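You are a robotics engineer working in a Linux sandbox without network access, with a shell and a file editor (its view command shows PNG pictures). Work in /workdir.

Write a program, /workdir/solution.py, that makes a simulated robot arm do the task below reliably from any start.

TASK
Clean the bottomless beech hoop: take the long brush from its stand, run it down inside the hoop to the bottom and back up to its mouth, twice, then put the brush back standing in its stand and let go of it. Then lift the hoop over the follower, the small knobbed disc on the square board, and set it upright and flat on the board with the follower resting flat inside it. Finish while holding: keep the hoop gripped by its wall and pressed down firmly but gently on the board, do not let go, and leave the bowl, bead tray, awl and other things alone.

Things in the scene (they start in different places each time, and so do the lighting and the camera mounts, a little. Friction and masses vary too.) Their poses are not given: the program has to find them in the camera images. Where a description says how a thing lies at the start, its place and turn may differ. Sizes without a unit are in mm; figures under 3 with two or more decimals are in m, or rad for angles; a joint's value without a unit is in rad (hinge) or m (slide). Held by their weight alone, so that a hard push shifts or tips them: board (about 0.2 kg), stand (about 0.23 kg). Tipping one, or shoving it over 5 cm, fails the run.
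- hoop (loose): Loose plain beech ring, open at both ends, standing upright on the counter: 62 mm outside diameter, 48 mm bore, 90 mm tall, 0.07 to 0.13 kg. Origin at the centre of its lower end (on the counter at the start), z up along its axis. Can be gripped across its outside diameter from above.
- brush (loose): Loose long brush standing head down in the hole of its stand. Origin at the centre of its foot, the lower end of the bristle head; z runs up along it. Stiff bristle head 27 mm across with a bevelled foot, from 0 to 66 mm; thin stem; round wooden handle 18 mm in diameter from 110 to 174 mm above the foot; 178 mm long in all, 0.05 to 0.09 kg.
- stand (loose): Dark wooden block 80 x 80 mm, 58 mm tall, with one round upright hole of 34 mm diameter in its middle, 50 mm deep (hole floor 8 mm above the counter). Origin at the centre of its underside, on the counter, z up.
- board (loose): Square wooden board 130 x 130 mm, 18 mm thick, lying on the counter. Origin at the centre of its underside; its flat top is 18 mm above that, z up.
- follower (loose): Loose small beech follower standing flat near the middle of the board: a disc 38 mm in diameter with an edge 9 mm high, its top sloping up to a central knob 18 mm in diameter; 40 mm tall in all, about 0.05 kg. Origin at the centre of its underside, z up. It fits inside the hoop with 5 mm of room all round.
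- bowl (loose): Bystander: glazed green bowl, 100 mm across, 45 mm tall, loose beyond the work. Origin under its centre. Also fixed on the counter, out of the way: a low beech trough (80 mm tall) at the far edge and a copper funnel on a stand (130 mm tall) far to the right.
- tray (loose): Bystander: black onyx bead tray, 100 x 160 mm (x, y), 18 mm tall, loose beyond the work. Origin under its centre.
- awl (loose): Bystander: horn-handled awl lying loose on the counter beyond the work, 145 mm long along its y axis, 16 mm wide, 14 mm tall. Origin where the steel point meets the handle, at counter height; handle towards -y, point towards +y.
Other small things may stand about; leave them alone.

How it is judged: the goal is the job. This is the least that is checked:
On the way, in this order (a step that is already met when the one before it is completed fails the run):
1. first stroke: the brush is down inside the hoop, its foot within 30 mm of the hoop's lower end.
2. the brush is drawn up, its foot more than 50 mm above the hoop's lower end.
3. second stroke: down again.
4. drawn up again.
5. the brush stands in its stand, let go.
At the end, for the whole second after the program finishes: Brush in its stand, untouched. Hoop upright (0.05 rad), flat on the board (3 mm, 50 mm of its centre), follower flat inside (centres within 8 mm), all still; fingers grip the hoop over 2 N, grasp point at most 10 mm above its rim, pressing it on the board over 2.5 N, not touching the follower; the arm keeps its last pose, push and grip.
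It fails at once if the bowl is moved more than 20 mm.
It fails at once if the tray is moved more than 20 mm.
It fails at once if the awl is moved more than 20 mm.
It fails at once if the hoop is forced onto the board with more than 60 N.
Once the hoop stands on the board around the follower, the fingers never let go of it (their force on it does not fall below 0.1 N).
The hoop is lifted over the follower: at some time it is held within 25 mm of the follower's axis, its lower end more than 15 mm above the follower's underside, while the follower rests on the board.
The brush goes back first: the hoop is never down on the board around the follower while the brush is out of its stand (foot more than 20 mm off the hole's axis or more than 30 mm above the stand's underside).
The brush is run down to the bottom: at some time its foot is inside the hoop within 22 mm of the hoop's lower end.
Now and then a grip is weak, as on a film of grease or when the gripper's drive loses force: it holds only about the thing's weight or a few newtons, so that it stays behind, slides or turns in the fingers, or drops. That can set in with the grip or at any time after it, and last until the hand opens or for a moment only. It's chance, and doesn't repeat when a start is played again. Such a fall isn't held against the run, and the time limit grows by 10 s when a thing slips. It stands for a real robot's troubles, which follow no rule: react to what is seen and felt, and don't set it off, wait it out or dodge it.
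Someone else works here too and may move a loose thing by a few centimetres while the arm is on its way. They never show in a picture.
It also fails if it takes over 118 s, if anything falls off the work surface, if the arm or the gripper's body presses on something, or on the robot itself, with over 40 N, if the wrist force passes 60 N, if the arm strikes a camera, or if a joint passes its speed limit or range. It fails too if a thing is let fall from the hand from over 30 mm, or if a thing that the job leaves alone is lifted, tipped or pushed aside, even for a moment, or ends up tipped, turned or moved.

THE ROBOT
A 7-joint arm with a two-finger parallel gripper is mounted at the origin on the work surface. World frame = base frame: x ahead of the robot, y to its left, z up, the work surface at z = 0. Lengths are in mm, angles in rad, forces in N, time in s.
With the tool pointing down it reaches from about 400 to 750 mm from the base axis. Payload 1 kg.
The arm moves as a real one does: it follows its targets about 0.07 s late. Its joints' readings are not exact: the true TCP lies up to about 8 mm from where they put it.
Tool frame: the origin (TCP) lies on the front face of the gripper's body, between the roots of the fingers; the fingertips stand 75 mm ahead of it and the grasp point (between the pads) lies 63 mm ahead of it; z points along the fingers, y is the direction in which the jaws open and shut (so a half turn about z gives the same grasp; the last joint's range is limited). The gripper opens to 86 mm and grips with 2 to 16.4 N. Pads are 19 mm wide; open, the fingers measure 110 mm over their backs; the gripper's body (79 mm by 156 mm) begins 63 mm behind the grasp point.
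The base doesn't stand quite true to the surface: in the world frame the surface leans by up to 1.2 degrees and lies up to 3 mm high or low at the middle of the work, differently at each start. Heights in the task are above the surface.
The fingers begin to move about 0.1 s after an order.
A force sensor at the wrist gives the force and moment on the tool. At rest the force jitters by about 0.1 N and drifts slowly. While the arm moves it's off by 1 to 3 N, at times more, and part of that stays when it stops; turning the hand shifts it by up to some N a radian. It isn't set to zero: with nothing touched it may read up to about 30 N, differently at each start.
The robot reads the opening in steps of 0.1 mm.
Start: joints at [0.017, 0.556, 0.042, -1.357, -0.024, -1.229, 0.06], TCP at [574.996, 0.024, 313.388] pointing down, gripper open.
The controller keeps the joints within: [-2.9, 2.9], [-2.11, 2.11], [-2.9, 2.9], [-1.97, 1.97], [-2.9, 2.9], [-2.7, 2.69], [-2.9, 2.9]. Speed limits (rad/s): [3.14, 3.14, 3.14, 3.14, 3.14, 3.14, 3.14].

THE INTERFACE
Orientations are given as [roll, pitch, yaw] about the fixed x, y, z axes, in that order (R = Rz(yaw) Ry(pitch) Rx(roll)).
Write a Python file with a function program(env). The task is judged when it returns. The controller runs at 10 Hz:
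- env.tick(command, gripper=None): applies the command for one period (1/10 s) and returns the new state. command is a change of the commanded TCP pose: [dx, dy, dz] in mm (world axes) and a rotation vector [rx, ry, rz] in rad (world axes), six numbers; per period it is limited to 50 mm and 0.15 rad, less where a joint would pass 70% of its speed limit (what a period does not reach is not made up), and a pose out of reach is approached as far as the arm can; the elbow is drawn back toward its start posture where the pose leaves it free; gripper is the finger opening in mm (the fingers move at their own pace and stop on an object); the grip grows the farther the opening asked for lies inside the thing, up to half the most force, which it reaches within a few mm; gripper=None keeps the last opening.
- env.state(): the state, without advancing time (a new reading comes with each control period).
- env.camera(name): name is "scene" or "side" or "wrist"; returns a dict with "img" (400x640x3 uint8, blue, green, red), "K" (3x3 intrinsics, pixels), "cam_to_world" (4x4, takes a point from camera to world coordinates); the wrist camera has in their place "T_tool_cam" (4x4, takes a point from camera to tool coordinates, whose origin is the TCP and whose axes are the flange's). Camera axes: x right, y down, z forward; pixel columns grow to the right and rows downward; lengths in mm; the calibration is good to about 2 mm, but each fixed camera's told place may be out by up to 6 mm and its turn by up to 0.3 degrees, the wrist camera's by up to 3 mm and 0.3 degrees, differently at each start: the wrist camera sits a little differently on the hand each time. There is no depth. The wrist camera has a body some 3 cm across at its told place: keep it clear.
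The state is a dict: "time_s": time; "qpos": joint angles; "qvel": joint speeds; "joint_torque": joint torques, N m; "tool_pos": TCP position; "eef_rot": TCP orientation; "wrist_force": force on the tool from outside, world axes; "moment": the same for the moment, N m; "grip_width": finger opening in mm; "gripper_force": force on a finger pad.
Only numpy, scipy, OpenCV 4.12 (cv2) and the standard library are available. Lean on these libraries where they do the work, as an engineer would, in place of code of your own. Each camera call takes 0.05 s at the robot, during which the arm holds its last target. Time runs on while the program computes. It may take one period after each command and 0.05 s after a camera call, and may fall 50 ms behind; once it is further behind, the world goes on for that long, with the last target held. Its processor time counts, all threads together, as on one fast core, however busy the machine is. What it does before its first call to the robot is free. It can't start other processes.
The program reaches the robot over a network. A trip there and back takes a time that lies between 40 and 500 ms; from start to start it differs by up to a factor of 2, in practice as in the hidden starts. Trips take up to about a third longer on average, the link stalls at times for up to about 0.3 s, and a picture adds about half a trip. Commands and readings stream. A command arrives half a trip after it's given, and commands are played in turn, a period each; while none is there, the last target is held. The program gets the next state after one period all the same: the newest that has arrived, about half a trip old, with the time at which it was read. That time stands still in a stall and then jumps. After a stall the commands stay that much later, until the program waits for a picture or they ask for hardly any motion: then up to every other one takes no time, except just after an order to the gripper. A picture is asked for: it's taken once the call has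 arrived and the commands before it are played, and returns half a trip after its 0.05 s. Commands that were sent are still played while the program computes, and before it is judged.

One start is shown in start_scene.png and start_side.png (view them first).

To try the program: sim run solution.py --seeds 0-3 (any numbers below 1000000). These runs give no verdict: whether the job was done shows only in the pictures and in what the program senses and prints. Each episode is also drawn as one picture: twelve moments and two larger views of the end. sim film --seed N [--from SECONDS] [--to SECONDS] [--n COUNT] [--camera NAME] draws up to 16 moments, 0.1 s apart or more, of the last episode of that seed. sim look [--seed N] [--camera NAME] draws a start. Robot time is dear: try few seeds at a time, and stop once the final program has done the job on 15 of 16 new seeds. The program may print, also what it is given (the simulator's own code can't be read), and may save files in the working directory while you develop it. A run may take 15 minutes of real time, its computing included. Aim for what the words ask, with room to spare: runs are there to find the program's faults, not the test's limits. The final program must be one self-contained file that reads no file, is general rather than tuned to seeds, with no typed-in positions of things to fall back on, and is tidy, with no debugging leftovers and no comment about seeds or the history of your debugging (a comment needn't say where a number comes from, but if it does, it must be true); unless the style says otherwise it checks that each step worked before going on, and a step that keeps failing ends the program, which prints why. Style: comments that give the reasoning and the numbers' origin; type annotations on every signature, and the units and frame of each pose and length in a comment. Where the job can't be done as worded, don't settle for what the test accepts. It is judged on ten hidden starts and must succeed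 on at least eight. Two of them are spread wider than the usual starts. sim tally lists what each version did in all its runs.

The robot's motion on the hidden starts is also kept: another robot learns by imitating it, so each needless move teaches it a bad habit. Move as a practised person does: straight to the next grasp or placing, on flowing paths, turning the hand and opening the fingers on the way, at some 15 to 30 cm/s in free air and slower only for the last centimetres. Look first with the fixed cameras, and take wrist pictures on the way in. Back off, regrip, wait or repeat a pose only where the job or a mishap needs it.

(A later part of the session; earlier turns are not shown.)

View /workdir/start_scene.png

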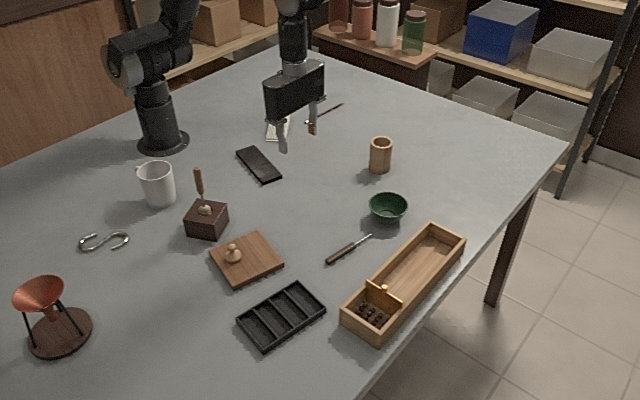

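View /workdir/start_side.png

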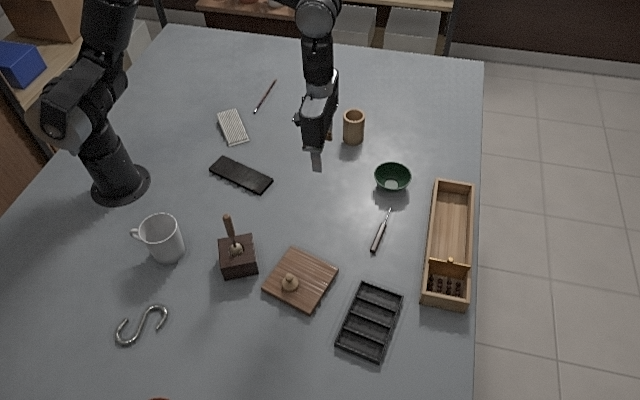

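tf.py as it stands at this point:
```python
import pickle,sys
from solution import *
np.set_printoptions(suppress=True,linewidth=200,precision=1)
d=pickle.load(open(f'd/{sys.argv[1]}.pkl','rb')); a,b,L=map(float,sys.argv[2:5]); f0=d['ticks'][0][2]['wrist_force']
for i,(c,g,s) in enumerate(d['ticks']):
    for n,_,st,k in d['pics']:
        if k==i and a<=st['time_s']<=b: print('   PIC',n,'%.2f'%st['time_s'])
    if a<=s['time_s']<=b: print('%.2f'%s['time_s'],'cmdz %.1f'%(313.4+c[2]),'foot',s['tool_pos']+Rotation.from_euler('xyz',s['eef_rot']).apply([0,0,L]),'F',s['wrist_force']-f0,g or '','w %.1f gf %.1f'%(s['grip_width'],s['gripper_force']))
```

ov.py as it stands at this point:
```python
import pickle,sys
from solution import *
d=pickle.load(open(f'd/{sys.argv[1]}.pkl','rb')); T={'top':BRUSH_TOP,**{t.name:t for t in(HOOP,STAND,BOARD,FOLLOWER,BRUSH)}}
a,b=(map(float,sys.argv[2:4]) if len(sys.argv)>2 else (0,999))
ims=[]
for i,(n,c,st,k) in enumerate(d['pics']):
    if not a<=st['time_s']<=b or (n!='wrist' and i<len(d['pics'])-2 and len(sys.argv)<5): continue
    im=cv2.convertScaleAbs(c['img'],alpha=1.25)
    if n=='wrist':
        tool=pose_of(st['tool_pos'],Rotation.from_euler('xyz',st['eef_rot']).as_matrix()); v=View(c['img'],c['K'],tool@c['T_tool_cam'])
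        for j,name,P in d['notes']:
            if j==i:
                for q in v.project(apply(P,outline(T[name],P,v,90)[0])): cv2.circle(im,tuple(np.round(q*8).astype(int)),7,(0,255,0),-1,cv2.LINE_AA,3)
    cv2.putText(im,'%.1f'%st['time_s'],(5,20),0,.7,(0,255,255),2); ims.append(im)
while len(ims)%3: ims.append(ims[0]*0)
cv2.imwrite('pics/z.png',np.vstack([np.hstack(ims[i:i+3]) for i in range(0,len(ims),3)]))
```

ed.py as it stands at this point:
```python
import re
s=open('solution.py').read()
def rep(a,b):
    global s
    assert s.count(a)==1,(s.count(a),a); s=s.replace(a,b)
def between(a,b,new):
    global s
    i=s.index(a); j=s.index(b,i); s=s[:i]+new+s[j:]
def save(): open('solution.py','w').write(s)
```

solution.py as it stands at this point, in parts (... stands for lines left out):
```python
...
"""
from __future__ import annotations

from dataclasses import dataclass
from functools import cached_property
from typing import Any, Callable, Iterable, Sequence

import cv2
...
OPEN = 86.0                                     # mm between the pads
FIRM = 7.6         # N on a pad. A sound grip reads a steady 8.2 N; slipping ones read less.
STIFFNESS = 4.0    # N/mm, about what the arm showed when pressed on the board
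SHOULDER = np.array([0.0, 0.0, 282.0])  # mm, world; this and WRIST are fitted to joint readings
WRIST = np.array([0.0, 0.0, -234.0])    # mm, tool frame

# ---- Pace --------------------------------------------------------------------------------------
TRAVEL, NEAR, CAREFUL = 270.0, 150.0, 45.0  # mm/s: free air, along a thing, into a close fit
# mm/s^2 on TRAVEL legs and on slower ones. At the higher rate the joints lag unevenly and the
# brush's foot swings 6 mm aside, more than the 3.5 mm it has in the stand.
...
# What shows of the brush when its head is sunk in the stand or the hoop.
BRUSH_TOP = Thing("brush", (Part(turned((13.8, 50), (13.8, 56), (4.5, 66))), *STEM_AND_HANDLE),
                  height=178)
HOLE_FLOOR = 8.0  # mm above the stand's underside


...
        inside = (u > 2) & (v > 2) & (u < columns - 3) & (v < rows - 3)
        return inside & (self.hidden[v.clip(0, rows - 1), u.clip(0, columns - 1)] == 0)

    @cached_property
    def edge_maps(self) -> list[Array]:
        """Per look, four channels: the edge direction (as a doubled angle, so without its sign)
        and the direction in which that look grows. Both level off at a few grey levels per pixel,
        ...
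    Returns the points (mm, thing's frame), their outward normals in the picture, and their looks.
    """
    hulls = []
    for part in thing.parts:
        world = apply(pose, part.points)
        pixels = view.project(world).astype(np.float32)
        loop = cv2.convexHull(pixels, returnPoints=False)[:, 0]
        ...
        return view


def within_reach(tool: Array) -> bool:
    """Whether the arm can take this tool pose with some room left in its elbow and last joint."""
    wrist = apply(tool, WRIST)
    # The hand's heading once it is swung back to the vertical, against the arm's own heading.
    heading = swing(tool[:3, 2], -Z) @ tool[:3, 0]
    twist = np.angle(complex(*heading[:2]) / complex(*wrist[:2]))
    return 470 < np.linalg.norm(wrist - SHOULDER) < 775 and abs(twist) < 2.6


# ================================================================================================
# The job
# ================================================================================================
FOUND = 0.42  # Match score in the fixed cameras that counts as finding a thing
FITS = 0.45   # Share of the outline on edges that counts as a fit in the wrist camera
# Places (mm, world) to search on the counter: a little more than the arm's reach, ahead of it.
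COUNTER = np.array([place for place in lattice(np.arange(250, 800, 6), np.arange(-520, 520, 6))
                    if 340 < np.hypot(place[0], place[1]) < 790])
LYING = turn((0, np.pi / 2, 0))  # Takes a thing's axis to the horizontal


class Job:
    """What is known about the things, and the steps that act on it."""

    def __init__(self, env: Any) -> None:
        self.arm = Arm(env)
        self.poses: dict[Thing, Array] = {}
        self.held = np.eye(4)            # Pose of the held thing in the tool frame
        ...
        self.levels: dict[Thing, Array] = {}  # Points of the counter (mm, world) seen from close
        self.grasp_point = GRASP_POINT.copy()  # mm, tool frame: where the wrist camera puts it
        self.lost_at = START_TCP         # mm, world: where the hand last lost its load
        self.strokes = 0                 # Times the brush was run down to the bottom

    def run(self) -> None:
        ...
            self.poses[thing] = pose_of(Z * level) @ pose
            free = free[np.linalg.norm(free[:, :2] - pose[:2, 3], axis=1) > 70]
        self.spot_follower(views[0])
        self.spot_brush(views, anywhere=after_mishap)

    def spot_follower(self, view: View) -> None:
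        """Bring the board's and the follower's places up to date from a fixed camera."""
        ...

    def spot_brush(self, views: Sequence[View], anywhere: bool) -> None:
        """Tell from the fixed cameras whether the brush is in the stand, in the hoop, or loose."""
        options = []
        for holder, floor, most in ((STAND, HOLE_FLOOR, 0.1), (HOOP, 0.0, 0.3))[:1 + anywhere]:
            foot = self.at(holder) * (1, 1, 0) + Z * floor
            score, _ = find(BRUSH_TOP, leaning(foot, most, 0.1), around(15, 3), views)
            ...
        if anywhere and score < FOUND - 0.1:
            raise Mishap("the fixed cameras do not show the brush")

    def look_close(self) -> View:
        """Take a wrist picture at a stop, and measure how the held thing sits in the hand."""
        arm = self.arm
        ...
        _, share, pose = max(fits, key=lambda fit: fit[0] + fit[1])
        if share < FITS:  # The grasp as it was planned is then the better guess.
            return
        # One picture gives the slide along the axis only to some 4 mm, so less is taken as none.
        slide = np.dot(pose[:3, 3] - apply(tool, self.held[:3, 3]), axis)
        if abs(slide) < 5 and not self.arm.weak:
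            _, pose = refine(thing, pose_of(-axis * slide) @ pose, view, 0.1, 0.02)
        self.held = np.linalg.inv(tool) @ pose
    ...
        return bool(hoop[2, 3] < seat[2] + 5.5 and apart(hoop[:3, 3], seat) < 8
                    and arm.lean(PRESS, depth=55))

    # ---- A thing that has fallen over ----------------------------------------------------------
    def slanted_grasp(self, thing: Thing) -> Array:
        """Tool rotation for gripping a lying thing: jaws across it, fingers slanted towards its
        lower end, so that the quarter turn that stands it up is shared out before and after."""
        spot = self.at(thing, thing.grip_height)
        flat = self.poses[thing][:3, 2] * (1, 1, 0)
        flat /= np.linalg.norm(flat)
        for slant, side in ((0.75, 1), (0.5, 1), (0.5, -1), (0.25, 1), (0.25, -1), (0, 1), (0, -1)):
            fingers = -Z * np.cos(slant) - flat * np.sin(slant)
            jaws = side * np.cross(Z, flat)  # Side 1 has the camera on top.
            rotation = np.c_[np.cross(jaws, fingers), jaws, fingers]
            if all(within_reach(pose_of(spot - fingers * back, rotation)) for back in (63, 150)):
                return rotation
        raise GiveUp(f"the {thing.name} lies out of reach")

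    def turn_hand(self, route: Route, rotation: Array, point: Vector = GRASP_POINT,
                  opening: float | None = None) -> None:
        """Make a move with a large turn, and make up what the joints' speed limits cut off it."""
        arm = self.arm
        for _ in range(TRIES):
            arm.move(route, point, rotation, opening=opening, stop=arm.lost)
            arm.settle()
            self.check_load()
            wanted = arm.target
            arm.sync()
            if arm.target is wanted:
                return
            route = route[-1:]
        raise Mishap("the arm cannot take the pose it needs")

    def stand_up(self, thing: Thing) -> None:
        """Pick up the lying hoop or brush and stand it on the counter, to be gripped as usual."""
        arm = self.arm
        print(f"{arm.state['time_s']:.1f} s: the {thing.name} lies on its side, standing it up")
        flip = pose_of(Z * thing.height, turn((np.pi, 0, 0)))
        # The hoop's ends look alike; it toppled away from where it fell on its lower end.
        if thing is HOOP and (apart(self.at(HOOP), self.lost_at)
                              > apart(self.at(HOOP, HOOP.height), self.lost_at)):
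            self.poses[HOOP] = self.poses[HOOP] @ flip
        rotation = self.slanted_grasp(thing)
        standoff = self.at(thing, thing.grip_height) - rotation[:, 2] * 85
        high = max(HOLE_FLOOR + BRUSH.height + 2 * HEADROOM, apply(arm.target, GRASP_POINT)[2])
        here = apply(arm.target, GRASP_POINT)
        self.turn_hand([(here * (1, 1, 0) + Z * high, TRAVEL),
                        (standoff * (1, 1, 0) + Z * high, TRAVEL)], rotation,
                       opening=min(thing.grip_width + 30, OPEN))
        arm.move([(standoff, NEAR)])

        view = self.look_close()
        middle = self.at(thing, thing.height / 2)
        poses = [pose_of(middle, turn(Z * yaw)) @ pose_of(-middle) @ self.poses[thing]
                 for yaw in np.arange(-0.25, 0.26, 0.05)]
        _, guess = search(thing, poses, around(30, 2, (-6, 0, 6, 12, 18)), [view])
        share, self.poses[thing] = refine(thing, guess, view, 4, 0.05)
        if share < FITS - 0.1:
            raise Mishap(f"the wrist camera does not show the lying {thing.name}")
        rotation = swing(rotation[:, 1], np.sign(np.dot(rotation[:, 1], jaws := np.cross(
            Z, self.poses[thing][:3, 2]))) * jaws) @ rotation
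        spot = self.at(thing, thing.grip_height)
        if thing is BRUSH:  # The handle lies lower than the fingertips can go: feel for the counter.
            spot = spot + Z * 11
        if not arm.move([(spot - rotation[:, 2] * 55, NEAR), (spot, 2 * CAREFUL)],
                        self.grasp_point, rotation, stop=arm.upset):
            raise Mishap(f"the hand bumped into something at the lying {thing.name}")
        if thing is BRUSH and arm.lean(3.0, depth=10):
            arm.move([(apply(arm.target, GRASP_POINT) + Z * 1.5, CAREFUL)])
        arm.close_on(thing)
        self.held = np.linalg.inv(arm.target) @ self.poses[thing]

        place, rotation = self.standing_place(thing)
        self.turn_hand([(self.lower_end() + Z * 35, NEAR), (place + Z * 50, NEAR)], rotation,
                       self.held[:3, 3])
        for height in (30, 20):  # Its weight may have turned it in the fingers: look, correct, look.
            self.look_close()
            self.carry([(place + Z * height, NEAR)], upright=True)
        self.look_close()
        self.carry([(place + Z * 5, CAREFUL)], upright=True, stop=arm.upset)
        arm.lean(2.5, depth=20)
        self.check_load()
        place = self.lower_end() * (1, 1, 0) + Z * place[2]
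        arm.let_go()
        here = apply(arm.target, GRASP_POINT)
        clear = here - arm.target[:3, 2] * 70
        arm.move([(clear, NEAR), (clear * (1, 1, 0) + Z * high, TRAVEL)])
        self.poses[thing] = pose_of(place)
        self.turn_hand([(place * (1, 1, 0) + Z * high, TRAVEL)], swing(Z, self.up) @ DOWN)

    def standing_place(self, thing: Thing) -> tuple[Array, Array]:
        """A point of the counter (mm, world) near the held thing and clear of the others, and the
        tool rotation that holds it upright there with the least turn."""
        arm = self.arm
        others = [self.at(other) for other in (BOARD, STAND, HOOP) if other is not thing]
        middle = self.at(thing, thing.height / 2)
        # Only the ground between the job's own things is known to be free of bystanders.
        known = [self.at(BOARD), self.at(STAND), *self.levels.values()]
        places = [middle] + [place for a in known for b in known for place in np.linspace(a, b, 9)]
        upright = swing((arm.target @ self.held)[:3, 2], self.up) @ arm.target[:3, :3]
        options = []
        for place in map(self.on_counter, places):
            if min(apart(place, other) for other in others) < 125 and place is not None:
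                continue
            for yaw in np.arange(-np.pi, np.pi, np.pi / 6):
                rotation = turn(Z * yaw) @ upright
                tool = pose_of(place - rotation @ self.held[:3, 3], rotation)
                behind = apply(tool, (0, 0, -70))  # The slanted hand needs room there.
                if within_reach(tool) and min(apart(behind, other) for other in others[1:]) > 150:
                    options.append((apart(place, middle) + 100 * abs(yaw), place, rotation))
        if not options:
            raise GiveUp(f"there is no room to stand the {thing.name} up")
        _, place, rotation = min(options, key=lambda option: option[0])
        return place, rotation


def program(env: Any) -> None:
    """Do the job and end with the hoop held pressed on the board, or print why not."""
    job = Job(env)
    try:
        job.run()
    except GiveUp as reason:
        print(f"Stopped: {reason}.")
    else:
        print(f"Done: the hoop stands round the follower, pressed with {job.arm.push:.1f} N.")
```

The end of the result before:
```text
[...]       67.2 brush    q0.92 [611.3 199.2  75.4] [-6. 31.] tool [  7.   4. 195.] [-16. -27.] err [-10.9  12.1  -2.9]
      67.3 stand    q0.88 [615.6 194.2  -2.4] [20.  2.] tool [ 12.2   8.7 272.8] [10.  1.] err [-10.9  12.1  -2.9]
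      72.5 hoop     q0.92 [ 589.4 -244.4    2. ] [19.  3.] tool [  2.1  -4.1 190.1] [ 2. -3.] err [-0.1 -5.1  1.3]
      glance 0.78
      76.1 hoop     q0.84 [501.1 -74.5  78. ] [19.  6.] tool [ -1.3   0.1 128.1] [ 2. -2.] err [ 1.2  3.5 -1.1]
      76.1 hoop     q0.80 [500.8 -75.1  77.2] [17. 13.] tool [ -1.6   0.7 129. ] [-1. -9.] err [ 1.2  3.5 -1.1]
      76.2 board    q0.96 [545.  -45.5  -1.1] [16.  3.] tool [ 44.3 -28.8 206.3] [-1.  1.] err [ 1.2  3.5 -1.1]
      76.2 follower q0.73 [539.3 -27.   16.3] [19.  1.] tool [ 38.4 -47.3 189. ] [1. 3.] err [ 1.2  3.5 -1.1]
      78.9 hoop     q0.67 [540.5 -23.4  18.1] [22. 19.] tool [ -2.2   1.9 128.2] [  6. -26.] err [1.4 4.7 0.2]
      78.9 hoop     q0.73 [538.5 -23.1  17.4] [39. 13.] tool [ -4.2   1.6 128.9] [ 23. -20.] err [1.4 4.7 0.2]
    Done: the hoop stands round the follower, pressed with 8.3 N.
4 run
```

```bash
cd /workdir; python3 tf.py c6 96.5 101 129 | cut -c1-110 | awk 'NR%2==0'; python3 - <<'E'
import pickle,numpy as np
np.set_printoptions(suppress=True,precision=2,linewidth=200)
for r in('c6','c9'):
  d=pickle.load(open(f'/workdir/d/{r}.pkl','rb'))
  for n,c,st,k in d['pics']:
    if n=='wrist': print(r,'%.1f'%st['time_s'],st['qpos'])
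E
python3 ov.py c6 15 72
```

View /workdir/pics/z.png

```text
96.69 cmdz 200.7 foot [602.3 122.2  70.1] F [-0.2  1.4  0.7]  w 60.4 gf 8.2
96.89 cmdz 188.0 foot [614.3  98.8  68.3] F [-0.5 -0.  -1.7]  w 60.4 gf 8.2
97.09 cmdz 171.7 foot [619.9  88.3  62. ] F [-0.1 -0.4 -1.3]  w 60.4 gf 8.2
97.29 cmdz 161.8 foot [626.2  86.7  49.2] F [ 1.   0.8 -0.1]  w 60.4 gf 8.2
97.48 cmdz 154.1 foot [623.   86.7  32.6] F [-0.4 -0.4 -0.8]  w 60.4 gf 8.2
97.68 cmdz 152.0 foot [623.2  87.1  23.8] F [ 0.7 -0.7 -1.3]  w 60.4 gf 8.2
97.89 cmdz 152.0 foot [623.   85.3  17.3] F [ 0.1 -0.1  0.1]  w 60.4 gf 8.2
98.05 cmdz 150.6 foot [623.7  85.2  17. ] F [0.1 0.3 1.9]  w 60.4 gf 8.2
98.28 cmdz 150.4 foot [623.7  85.   16.8] F [0.1 0.1 2.4]  w 60.4 gf 8.2
98.49 cmdz 149.0 foot [623.   85.1  15.1] F [0.3 0.1 2. ]  w 60.4 gf 8.2
98.68 cmdz 147.7 foot [622.7  85.1  14.5] F [ 0.3 -0.3  2.1]  w 60.4 gf 8.2
98.88 cmdz 147.0 foot [622.5  85.   12.7] F [0.6 0.3 2. ]  w 60.4 gf 8.2
99.07 cmdz 144.8 foot [622.4  85.   11.7] F [-0.2  0.1  2.2]  w 60.4 gf 8.2
99.28 cmdz 143.9 foot [622.6  84.9  10.9] F [0.  0.  1.9]  w 60.4 gf 8.2
99.48 cmdz 142.2 foot [622.6  84.9   9.2] F [-0.4 -0.1  3.8]  w 60.4 gf 8.2
99.68 cmdz 141.2 foot [622.7  84.9   9.2] F [-1.7  0.   7.3]  w 60.4 gf 8.2
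99.88 cmdz 141.2 foot [623.2  84.7   9. ] F [-3.   0.1 11.7]  w 60.4 gf 8.2
   PIC wrist 100.46
100.65 cmdz 141.2 foot [623.5  84.4   8.8] F [-2.8 -0.1 12.4]  w 60.4 gf 8.2
100.95 cmdz 141.2 foot [623.5  84.4   8.8] F [-2.9 -0.  12.3]  w 60.4 gf 8.2
c6 2.7 [-0.26  0.48 -0.03 -1.57  0.02 -1.09 -0.3 ]
c6 15.8 [ 0.74  1.09 -0.19 -1.16 -0.42 -1.46  2.47]
c6 26.4 [ 1.25  0.59 -0.09 -1.87 -0.29 -0.55  1.15]
c6 32.0 [ 0.29  1.18  0.54 -1.14  0.55 -1.71  0.9 ]
c6 33.0 [ 0.3   1.18  0.53 -1.17  0.51 -1.65  0.86]
c6 33.9 [ 0.3   1.19  0.53 -1.17  0.5  -1.65  0.86]
c6 45.5 [ 0.74  1.11 -0.16 -1.17 -0.37 -1.44  2.49]
c6 55.2 [-0.38  1.11  0.53 -0.7   0.03 -2.13  0.69]
c6 56.3 [-0.36  1.15  0.52 -0.68  0.02 -2.12  0.68]
c6 57.3 [-0.36  1.15  0.5  -0.71  0.02 -2.09  0.66]
c6 71.1 [-0.23  0.5   0.3  -1.56 -0.16 -1.1   0.1 ]
c6 77.2 [ 0.9   0.47  0.16 -1.51 -0.08 -1.17  1.07]
c6 85.3 [-0.18  0.53 -0.15 -1.54  0.07 -1.09 -0.34]
c6 91.2 [ 0.98  0.62  0.03 -1.62 -0.01 -0.91  1.01]
c6 95.8 [ 0.26  0.74  0.04 -1.36 -0.03 -1.06  0.31]
c6 100.5 [ 0.15  0.85  0.06 -1.34 -0.06 -0.96  0.21]
c9 2.7 [ 0.28  0.72  0.11 -1.13 -0.08 -1.29  0.39]
c9 8.3 [-0.39  0.69  0.08 -1.12 -0.05 -1.33 -0.32]
c9 18.2 [-0.28  1.11  0.45 -0.72 -0.16 -1.44 -1.86]
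c9 25.8 [-0.47  0.9   0.17 -1.9  -1.17  1.08 -2.9 ]
c9 27.0 [-0.49  0.94  0.17 -1.88 -1.21  1.08 -2.86]
c9 27.9 [-0.48  0.95  0.16 -1.88 -1.2   1.06 -2.87]
c9 51.0 [-0.5   1.4  -1.43  0.81 -1.54  1.81 -2.82]
c9 56.0 [-1.06  1.5  -1.2   1.29 -1.61  1.96 -2.9 ]
c9 67.2 [-0.47  1.17 -1.75  1.31 -1.13  1.52 -2.34]
c9 72.5 [-1.12  1.56 -1.37  1.35 -1.6   1.78 -2.9 ]
c9 76.1 [-1.08  1.42 -1.47  1.82 -1.39  1.64 -2.4 ]
c9 78.9 [-0.98  1.28 -1.82  1.77 -1.3   1.29 -2.44]
```

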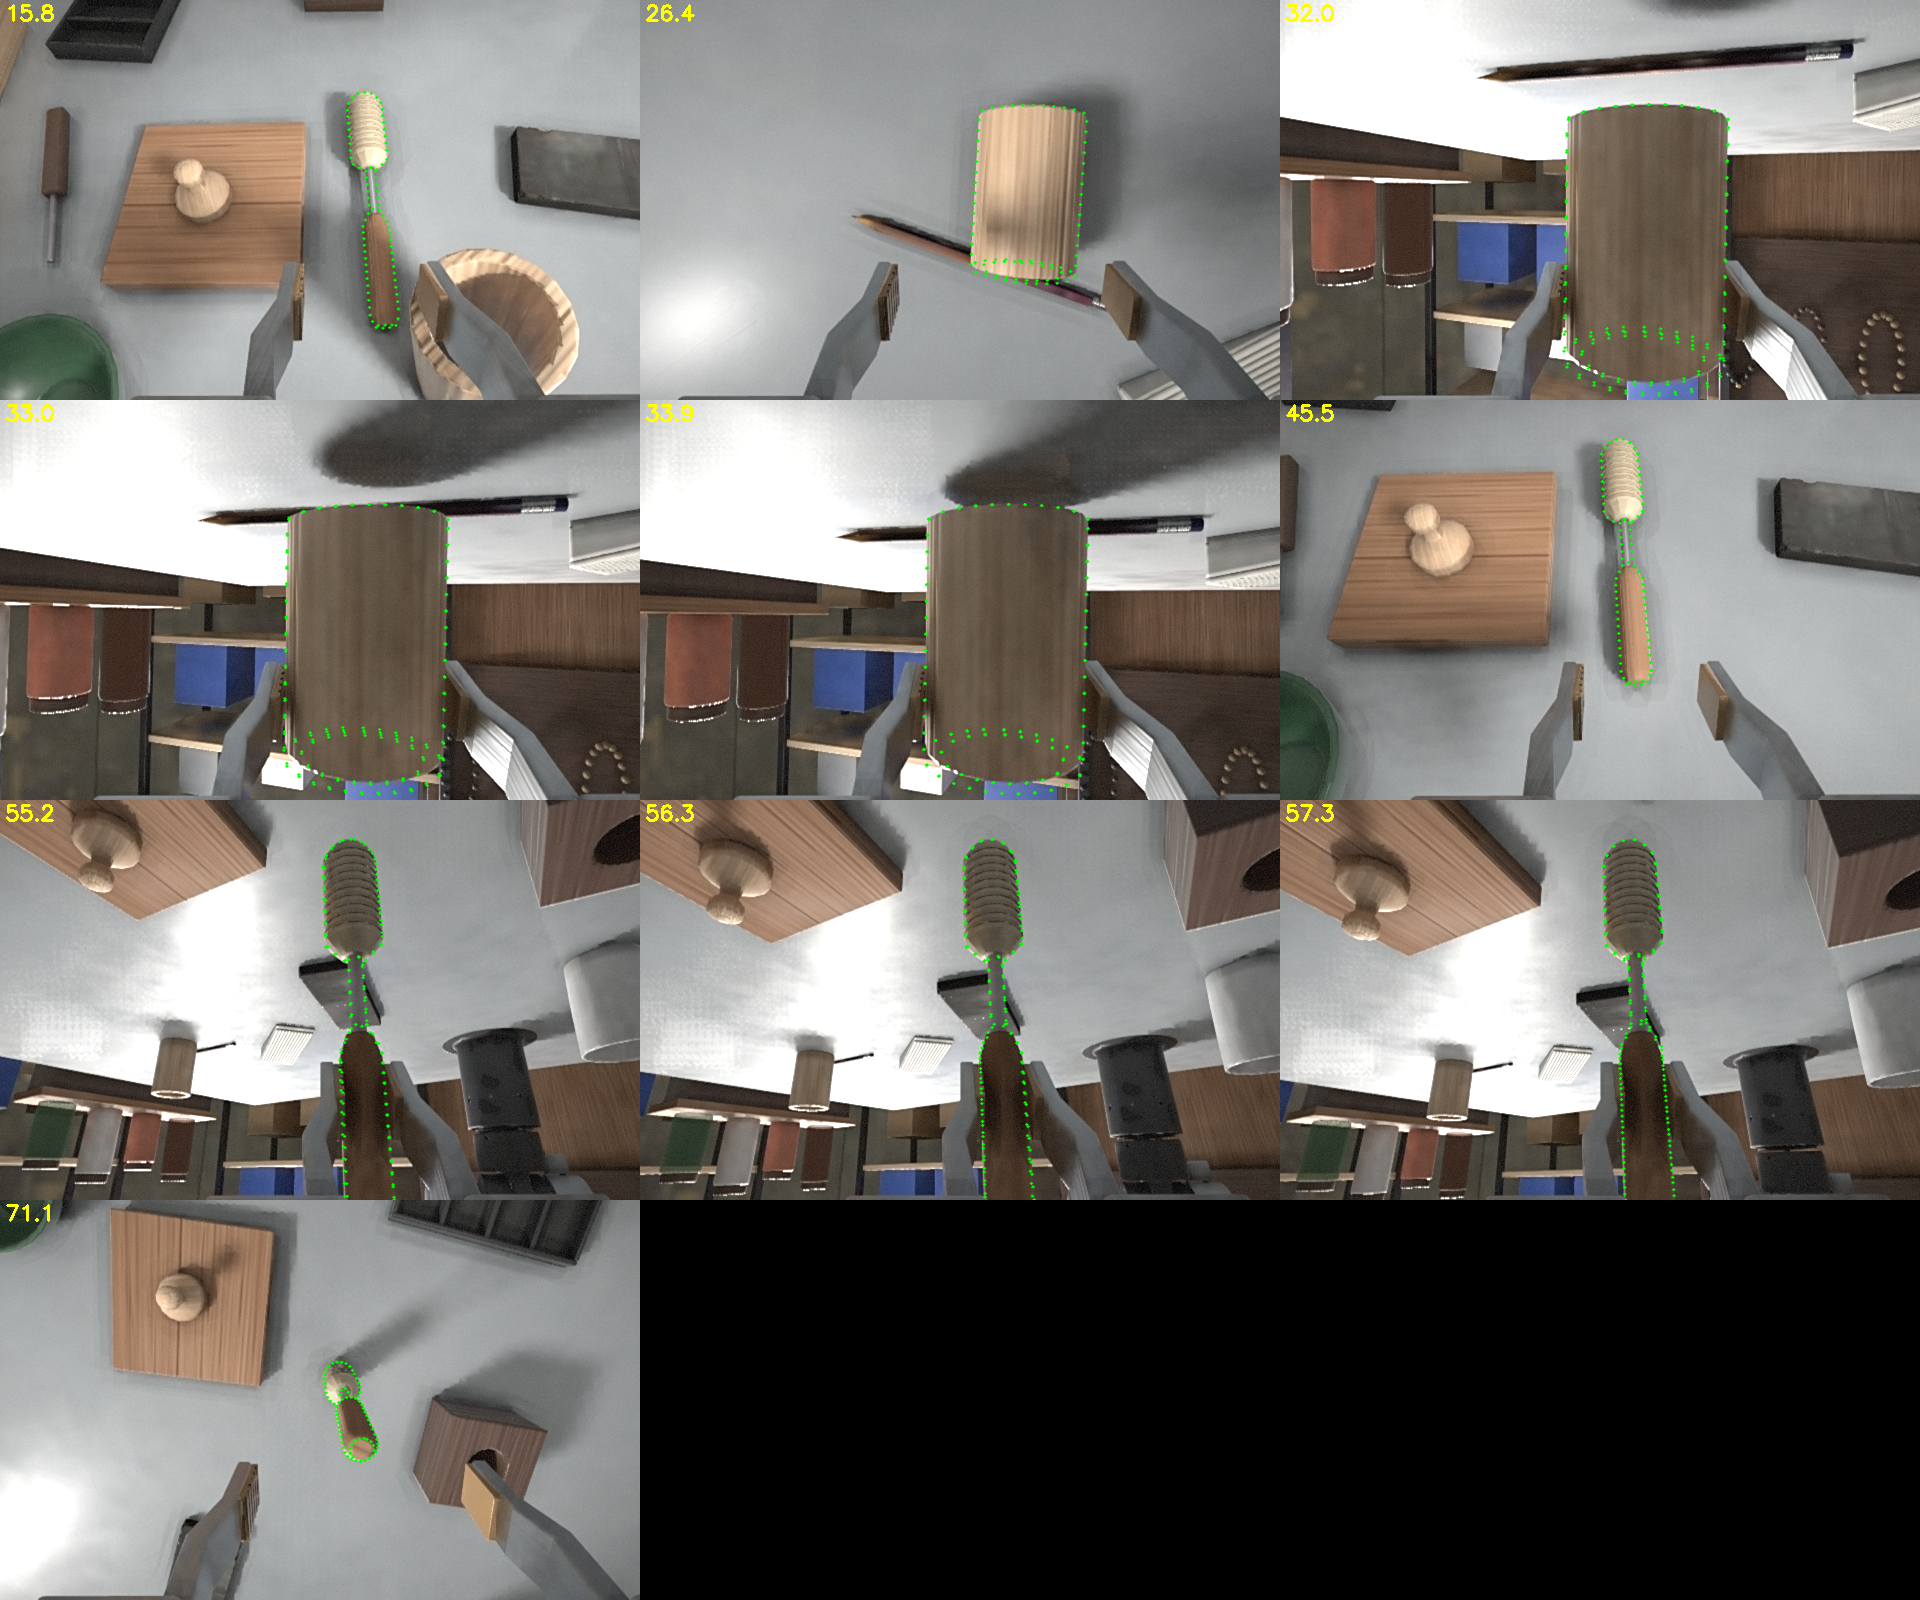

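```bash
cd /workdir; cat > p5.py <<'E'
from ed import *
between("SHOULDER = ","\n# ---- Pace",'''# The arm's links, fitted to its joint and tool readings (small sideways offsets left out).
SHOULDER = np.array([0.0, 0.0, 282.0])  # mm, world
UPPER_ARM, FOREARM = 453.0, 352.0       # mm
WRIST = np.array([0.0, 0.0, -234.0])    # mm, tool frame
# What must stay clear of things besides the fingers, as (least, greatest) corners in the tool frame
# (mm): the gripper's body, the wrist behind it (a guess from pictures), and the wrist camera.
BULK = np.array([[(-40, -78, -110), (40, 78, 0)], [(-55, -55, -300), (55, 55, -110)],
                 [(60, -36, -88), (98, 0, -50)]], float)
''')
between("def within_reach","# ======",'''def within_reach(tool: Array) -> bool:
    """Whether the arm can take this tool pose elbow up, with room left in every joint and the
    wrist not near straight, where it would flip over."""
    out = apply(tool, WRIST) - SHOULDER
    span = np.linalg.norm(out)
    if not 440 < span < 778:
        return False
    elbow = np.arccos((span ** 2 - UPPER_ARM ** 2 - FOREARM ** 2) / (2 * UPPER_ARM * FOREARM))
    pitch = (np.arctan2(np.hypot(out[0], out[1]), out[2])
             + np.arctan2(UPPER_ARM * np.sin(elbow), FOREARM + UPPER_ARM * np.cos(elbow)))
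    forearm = turn(Z * np.arctan2(out[1], out[0])) @ turn((0, pitch, 0))
    wrist = Rotation.from_matrix(forearm.T @ tool[:3, :3] @ turn(Z * np.pi))
    roll, fold, spin = wrist.as_euler("ZYZ")  # The last three joints
    return abs(roll) < 1.9 and 0.45 < fold < 2.4 and abs(spin) < 2.65


def can_turn(start: Array, end: Array) -> bool:
    """Whether the tool poses on the direct way from `start` to `end` are all within reach."""
    twist = rotvec_of(end[:3, :3] @ start[:3, :3].T)
    return all(within_reach(pose_of(start[:3, 3] * (1 - u) + end[:3, 3] * u,
                                    turn(twist * u) @ start[:3, :3]))
               for u in np.linspace(1, 0.15, 6))


''')
rep('''    for part in thing.parts:
        world''','''    eye_height = np.dot(view.eye - pose[:3, 3], pose[:3, 2])  # In the thing's frame
    for part in thing.parts:
        if not part.solid and eye_height < thing.height:  # The loops are all on a thing's top.
            continue
        world''')
rep('''HOLE_FLOOR = 8.0''','''HANDLE = Thing("brush", STEM_AND_HANDLE[1:2], height=178)  # All that shows from far in the hoop
HOLE_FLOOR = 8.0''')
rep('''    @cached_property
    def edge_maps''','''    def since(self, earlier: View) -> View:
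        """This view without the edges that an earlier one from the same camera had too."""
        changed = copy(self)
        changed.edge_maps = [now - then for now, then in zip(self.edge_maps, earlier.edge_maps)]
        return changed

    @cached_property
    def edge_maps''')
rep("from dataclasses import","from copy import copy\nfrom dataclasses import")
rep('''        self.strokes = 0 ''','''        self.first_views: list[View] = []  # The fixed cameras' pictures of the start
        self.sites: list[Array] = []     # mm, world: where board, stand and hoop stood at the start
        self.strokes = 0 ''')
rep('''        self.spot_brush(views, anywhere=after_mishap)
''','''        if not self.first_views:
            self.first_views = views
            self.sites = [self.at(thing) for thing in (BOARD, STAND, HOOP)]
        self.spot_brush(views, anywhere=after_mishap)
''')
between("        options = []\n        for holder, floor","    def look_close",'''        self.poses[BRUSH], self.holder = pose_of(self.at(STAND, HOLE_FLOOR)), STAND
        if not anywhere:  # The wrist camera will check that.
            return
        in_stand, _ = find(BRUSH_TOP, leaning(self.at(STAND) * (1, 1, 0) + Z * HOLE_FLOOR, 0.1, 0.1),
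                           around(15, 3), views)
        if in_stand > FOUND + 0.1:
            return
        # Elsewhere it must be something new: the awl, for one, is much like a lying brush.
        views = [view.since(first) for view, first in zip(views, self.first_views)]
        in_hoop, _ = find(HANDLE, leaning(self.at(HOOP) * (1, 1, 0), 0.3, 0.1), around(15, 3), views)
        # Lying, it rests on its head and its handle's end: its axis is some 12 mm up.
        poses = [pose @ pose_of(-Z * 100) for pose in yawed(Z * 12, 48, 2 * np.pi, LYING)]
        loose, pose = find(BRUSH, poses + [np.eye(4)], COUNTER, views)
        if max(in_stand, in_hoop, loose) < FOUND - 0.1:
            raise Mishap("the fixed cameras do not show the brush")
        if in_hoop > max(in_stand, loose):
            self.poses[BRUSH], self.holder = pose_of(self.at(HOOP)), HOOP
        elif loose > in_stand:
            self.poses[BRUSH] = pose_of(Z * self.on_counter(pose[:3, 3])[2]) @ pose
            self.holder = None

''')
rep('''        # One picture gives the slide along the axis only to some 4 mm, so less is taken as none.''','''        # The slim brush's slide along its axis shows only to some 4 mm, so less is taken as none.''')
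rep("if abs(slide) < 5 and not","if thing is BRUSH and abs(slide) < 5 and not")
between("    # ---- A thing that has fallen over","\ndef program",'''    # ---- A thing that has fallen over ----------------------------------------------------------
    def obstacles(self, but: Thing) -> Array:
        """Points (mm, world) on the job's things, leaving out one of them."""
        clouds = []
        for thing, pose in self.poses.items():
            if thing is not but:
                clouds += thing.solids(pose)
                if thing.square:  # Its corners alone lie too far apart.
                    side = np.linspace(-1, 1, 7) * thing.parts[0].points[:, 0].max()
                    clouds.append(apply(pose, lattice(side, side, (thing.height,))))
        return np.vstack(clouds)

    def has_room(self, tool: Array, opening: float, obstacles: Array) -> bool:
        """Whether the hand, at this pose and opening (mm), is clear of the counter and obstacles."""
        points = apply(np.linalg.inv(tool), obstacles)
        fingers = np.array([(-10, -opening / 2 - 8, 0), (10, opening / 2 + 8, 75)])
        boxes = [fingers] + [box + [[-14], [14]] for box in BULK]  # The fixed cameras' error
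        lowest = min(apply(tool, lattice(*box.T))[:, 2].min() for box in BULK)
        return (lowest > self.on_counter(tool[:3, 3])[2] + 30  # Over the low bystanders too
                and not any(np.all((points > low) & (points < high), axis=1).any()
                            for low, high in boxes))

    def plan_standing_up(self, thing: Thing, opening: float,
                         height: float) -> tuple[Array, Array, Array]:
        """Choose how to grip a lying thing and where to stand it, turning the hand with the grasp
        point at `height` (mm, world).

        The jaws go across the thing and the fingers slant towards its lower end, as far as there
        is room, so that the quarter turn is shared out before and after the grip. Returns the
        tool's rotation for gripping, the place (mm, world), and its rotation for setting down.
        """
        def tool_at(point: Array, rotation: Array) -> Array:
            return pose_of(point - rotation @ GRASP_POINT, rotation)

        def aloft(point: Array, rotation: Array) -> Array:
            return tool_at(point * (1, 1, 0) + Z * height, rotation)

        def workable(point: Array, rotation: Array, width: float) -> bool:
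            tools = [tool_at(point - rotation[:, 2] * back, rotation) for back in (0, 40, 80)]
            return all(within_reach(tool) and self.has_room(tool, width, obstacles)
                       for tool in tools)

        obstacles = self.obstacles(but=thing)
        spot = self.at(thing, thing.grip_height)
        spot[2] = max(spot[2], self.on_counter(spot)[2] + 17)  # Fingertips on the counter
        flat = self.poses[thing][:3, 2] * (1, 1, 0)
        flat /= np.linalg.norm(flat)
        # Only the ground between the job's own things is known to be free of bystanders.
        places = [self.on_counter(place) for a, b in combinations(self.sites, 2)
                  for place in np.linspace(a, b, 9)]
        places = [place for place in places
                  if np.linalg.norm(obstacles[:, :2] - place[:2], axis=1).min() > 65]
        endings = sorted(product(places, np.arange(-np.pi, np.pi, np.pi / 6)),
                         key=lambda ending: apart(ending[0], spot) + 150 * abs(ending[1]))
        for side, slant in product((1, -1), (0.7, 0.5, 0.3, 0.1)):  # Side 1: the camera on top
            fingers = -Z * np.cos(slant) - flat * np.sin(slant)
            jaws = side * np.cross(Z, flat)
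            gripping = np.c_[np.cross(jaws, fingers), jaws, fingers]
            if not (workable(spot, gripping, opening)
                    and can_turn(aloft(self.arm.target[:3, 3], DOWN), aloft(spot, gripping))):
                continue
            for place, yaw in endings:
                setting = turn(Z * yaw) @ swing(flat, Z) @ gripping
                if (workable(place + Z * thing.grip_height, setting, OPEN)
                        and can_turn(aloft(spot, gripping), aloft(place, setting))
                        and can_turn(aloft(place, setting), aloft(place, DOWN))):
                    return gripping, place, setting
        raise GiveUp(f"the {thing.name} lies where the hand cannot stand it up")

    def turn_hand(self, above: Array, height: float, rotation: Array,
                  opening: float | None = None) -> None:
        """Raise the grasp point to `height` (mm, world), then take it above a world point while
        the hand turns; make up what the joints' speed limits cut off the turn."""
        arm = self.arm
        here = apply(arm.target, GRASP_POINT)
        if here[2] < height - 5:
            arm.move([(here * (1, 1, 0) + Z * height, TRAVEL)], stop=arm.lost)
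        for _ in range(TRIES):
            self.check_load()
            arm.move([(above * (1, 1, 0) + Z * height, TRAVEL)], rotation=rotation,
                     opening=opening, stop=arm.lost)
            arm.settle()
            if not arm.sync():
                return
        raise GiveUp("the arm cannot take the pose it needs")

    def stand_up(self, thing: Thing) -> None:
        """Pick up the lying hoop or brush and stand it on the counter, to be gripped as usual."""
        arm = self.arm
        print(f"{arm.state['time_s']:.1f} s: the {thing.name} lies on its side, standing it up")
        # The hoop's ends look alike; it toppled away from where it fell on its lower end.
        if thing is HOOP and (apart(self.at(HOOP), self.lost_at)
                              > apart(self.at(HOOP, HOOP.height), self.lost_at)):
            self.poses[HOOP] = self.poses[HOOP] @ pose_of(Z * HOOP.height, turn((np.pi, 0, 0)))
        opening = min(thing.grip_width + 24, OPEN)
        # High enough for the hanging thing to pass over everything else.
        height = self.obstacles(but=thing)[:, 2].max() + thing.grip_height + 20
        height = max(height, self.on_counter(self.at(thing))[2] + thing.height + 40)
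        gripping, place, setting = self.plan_standing_up(thing, opening, height)
        standoff = self.at(thing, thing.grip_height) - gripping[:, 2] * 80
        self.turn_hand(standoff, height, gripping, opening)
        arm.move([(standoff, NEAR)])
        self.grasp_lying(thing)

        self.turn_hand(place, height, setting)
        self.carry([(place + Z * 25, NEAR)])
        self.look_close()  # Its weight may have turned it in the fingers.
        self.carry([(place + Z * 15, CAREFUL), (place + Z * 3, CAREFUL)], upright=True,
                   stop=arm.upset)
        arm.lean(2.5, depth=20)
        self.check_load()
        arm.let_go()
        self.poses[thing] = pose_of(place)
        arm.move([(apply(arm.target, GRASP_POINT) - arm.target[:3, 2] * 60, NEAR)])
        self.turn_hand(place, height, DOWN)

    def grasp_lying(self, thing: Thing) -> None:
        """With the slanted hand standing off from a lying thing: look, move in and grip it."""
        arm = self.arm
        view = self.look_close()
        middle = self.at(thing, thing.height / 2)
        poses = [pose_of(middle, turn(Z * yaw)) @ pose_of(-middle) @ self.poses[thing]
                 for yaw in np.arange(-0.25, 0.26, 0.05)]
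        _, guess = search(thing, poses, around(30, 2, (-6, 0, 6, 12, 18)), [view])
        share, self.poses[thing] = refine(thing, guess, view, 4, 0.05)
        if share < FITS + 0.1:
            raise Mishap(f"the wrist camera does not show the lying {thing.name}")
        rotation = arm.target[:3, :3]
        across = np.cross(Z, self.poses[thing][:3, 2])
        rotation = swing(rotation[:, 1], across * np.sign(np.dot(across, rotation[:, 1]))) @ rotation
        spot = self.at(thing, thing.grip_height)
        if thing is BRUSH:  # Its axis is lower than the grasp point can go: feel for the counter.
            spot = spot + Z * 11
        if not arm.move([(spot - rotation[:, 2] * 55, NEAR), (spot, CAREFUL)],
                        self.grasp_point, rotation, stop=arm.upset):
            raise Mishap(f"the hand bumped into something at the lying {thing.name}")
        if thing is BRUSH and arm.lean(3.0, depth=10):
            arm.move([(apply(arm.tool, GRASP_POINT) + Z * 1.0, CAREFUL)])
        arm.close_on(thing)
        self.held = np.linalg.inv(arm.target) @ self.poses[thing]

''')
rep("from typing import","from itertools import combinations, product\nfrom typing import")
between("    def sync(","    def lean",'''    def sync(self) -> bool:
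        """At rest: whether the controller fell short of the target. If so, adopt where it is."""
        tool = self.tool
        short = (np.linalg.norm(tool[:3, 3] - self.target[:3, 3]) > 6
                 or np.linalg.norm(rotvec_of(tool[:3, :3] @ self.target[:3, :3].T)) > 0.03)
        if short:
            self.target = tool
        return bool(short)

''')
save()
E
python3 p5.py; cat > t9.py <<'E'
import solution as S, pickle,time,sys,numpy as np
from solution import *
np.set_printoptions(suppress=True,precision=1)
class E:
    def __init__(s,p): s.p=p; s.st=p[0][2]
    def state(s): return s.st
    def camera(s,n): x=s.p.pop(0); assert x[0]==n; s.st=x[2]; return x[1]
f=S.find
def lf(t,*a):
    r=f(t,*a); print(' ',t.name,'%.2f'%r[0],r[1][:2,3],end=''); return r
S.find=lf
for r in sys.argv[1:]:
    P=pickle.load(open(f'd/{r}.pkl','rb'))['pics']
    pairs=[P[i:i+2] for i in range(len(P)-3) if P[i][0]=='scene' and P[i+1][0]=='side']
    e=E(sum(pairs,[])); j=Job(e); j.survey(False); print()
    for p in pairs[1:]:
        t=time.process_time()
        try:
            j.survey(True); print('\n',r,p[0][2]['time_s'],j.holder and j.holder.name,'%.2f'%(time.process_time()-t))
            j.arm.target=j.arm.tool
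            for th in(HOOP,BRUSH):
                if j.poses[th][2,2]<.7:
                    t=time.process_time(); g,pl,st=j.plan_standing_up(th,42 if th is BRUSH else 86,240); print('   plan',th.name,g[:,2],g[:,0],pl,st[:,2],'%.2f'%(time.process_time()-t))
        except Exception as x: print('   ',repr(x),'%.2f'%(time.process_time()-t))
E
OPENBLAS_NUM_THREADS=1 python3 t9.py c1 c2 c6 c7 c8 c9
```

```text
  board 0.86 [596.  236.1]  stand 0.78 [621.3 -28.7]  hoop 0.92 [ 594. -293.]
  board 0.87 [596. 236.]  stand 0.85 [621.2 -28.8]  hoop 0.92 [ 594. -296.]  brush 0.12 [612.2 -51.8]  brush 0.18 [ 608. -291.]  brush 0.73 [ 679.1 -180.8]
 c1 7.2 None 0.66
    GiveUp('the brush lies where the hand cannot stand it up') 0.00
  board 0.80 [ 589.9 -268.4]  stand 0.73 [520.7 374.1]  hoop 0.94 [472.4  22.9]
  board 0.80 [ 589.9 -268.4]  stand 0.77 [526.7 373.2]  hoop 0.85 [535.1 -92.5]  brush 0.77 [524.  373.6]
 c2 26.9083 stand 0.28
  board 0.81 [621.1  84. ]  stand 0.77 [ 489.6 -170.4]  hoop 0.77 [470.2 206. ]
  board 0.81 [622.1  84. ]  stand 0.85 [ 488.7 -169.1]  hoop 0.90 [471.5 220.2]  brush 0.15 [ 491.5 -163. ]  brush 0.24 [486.7 193.7]  brush 0.79 [493.    8.9]
 c6 8.725 None 0.67
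    GiveUp('the brush lies where the hand cannot stand it up') 0.00
  board 0.81 [621.1  83. ]  stand 0.85 [ 488.8 -168.2]  hoop 0.79 [355.4 471.3]  brush 0.14 [ 491.4 -164.2]  brush 0.27 [376.4 447.3]  brush 0.84 [491.8  11.7]
 c6 19.8083 None 0.68
    GiveUp('the hoop lies where the hand cannot stand it up') 0.01
  board 0.90 [557.9  88.1]  stand 0.80 [422.8 237.6]  hoop 0.93 [ 599. -307.]
  board 0.91 [ 502.9 -259. ]  stand 0.74 [613.3 -99.3]  hoop 0.90 [571.7 288.1]
  board 0.91 [ 503. -259.]  stand 0.76 [610.1 -99.2]  hoop 0.67 [536.1  32.4]  brush 0.61 [606.1 -91.2]
 c8 24.4417 stand 0.29
    GiveUp('the hoop lies where the hand cannot stand it up') 0.05
  board 0.92 [542.  -43.1]  stand 0.74 [617.  193.1]  hoop 0.91 [ 588.  -243.9]
  board 0.84 [544.7 -42.3]  stand 0.80 [612. 191.]  hoop 0.78 [ 585.  -243.9]  brush 0.07 [614.7 195.6]  brush 0.69 [ 583.8 -229.9]  brush 0.41 [ 573.4 -250.9]
 c9 11.2833 hoop 0.65
  board 0.92 [542.  -43.1]  stand 0.82 [614.  191.8]  hoop 0.80 [ 586.  -244.9]  brush 0.36 [620.  214.8]  brush 0.71 [ 566.6 -231.2]  brush 0.59 [651.  -8.]
 c9 52.9083 hoop 0.65
```

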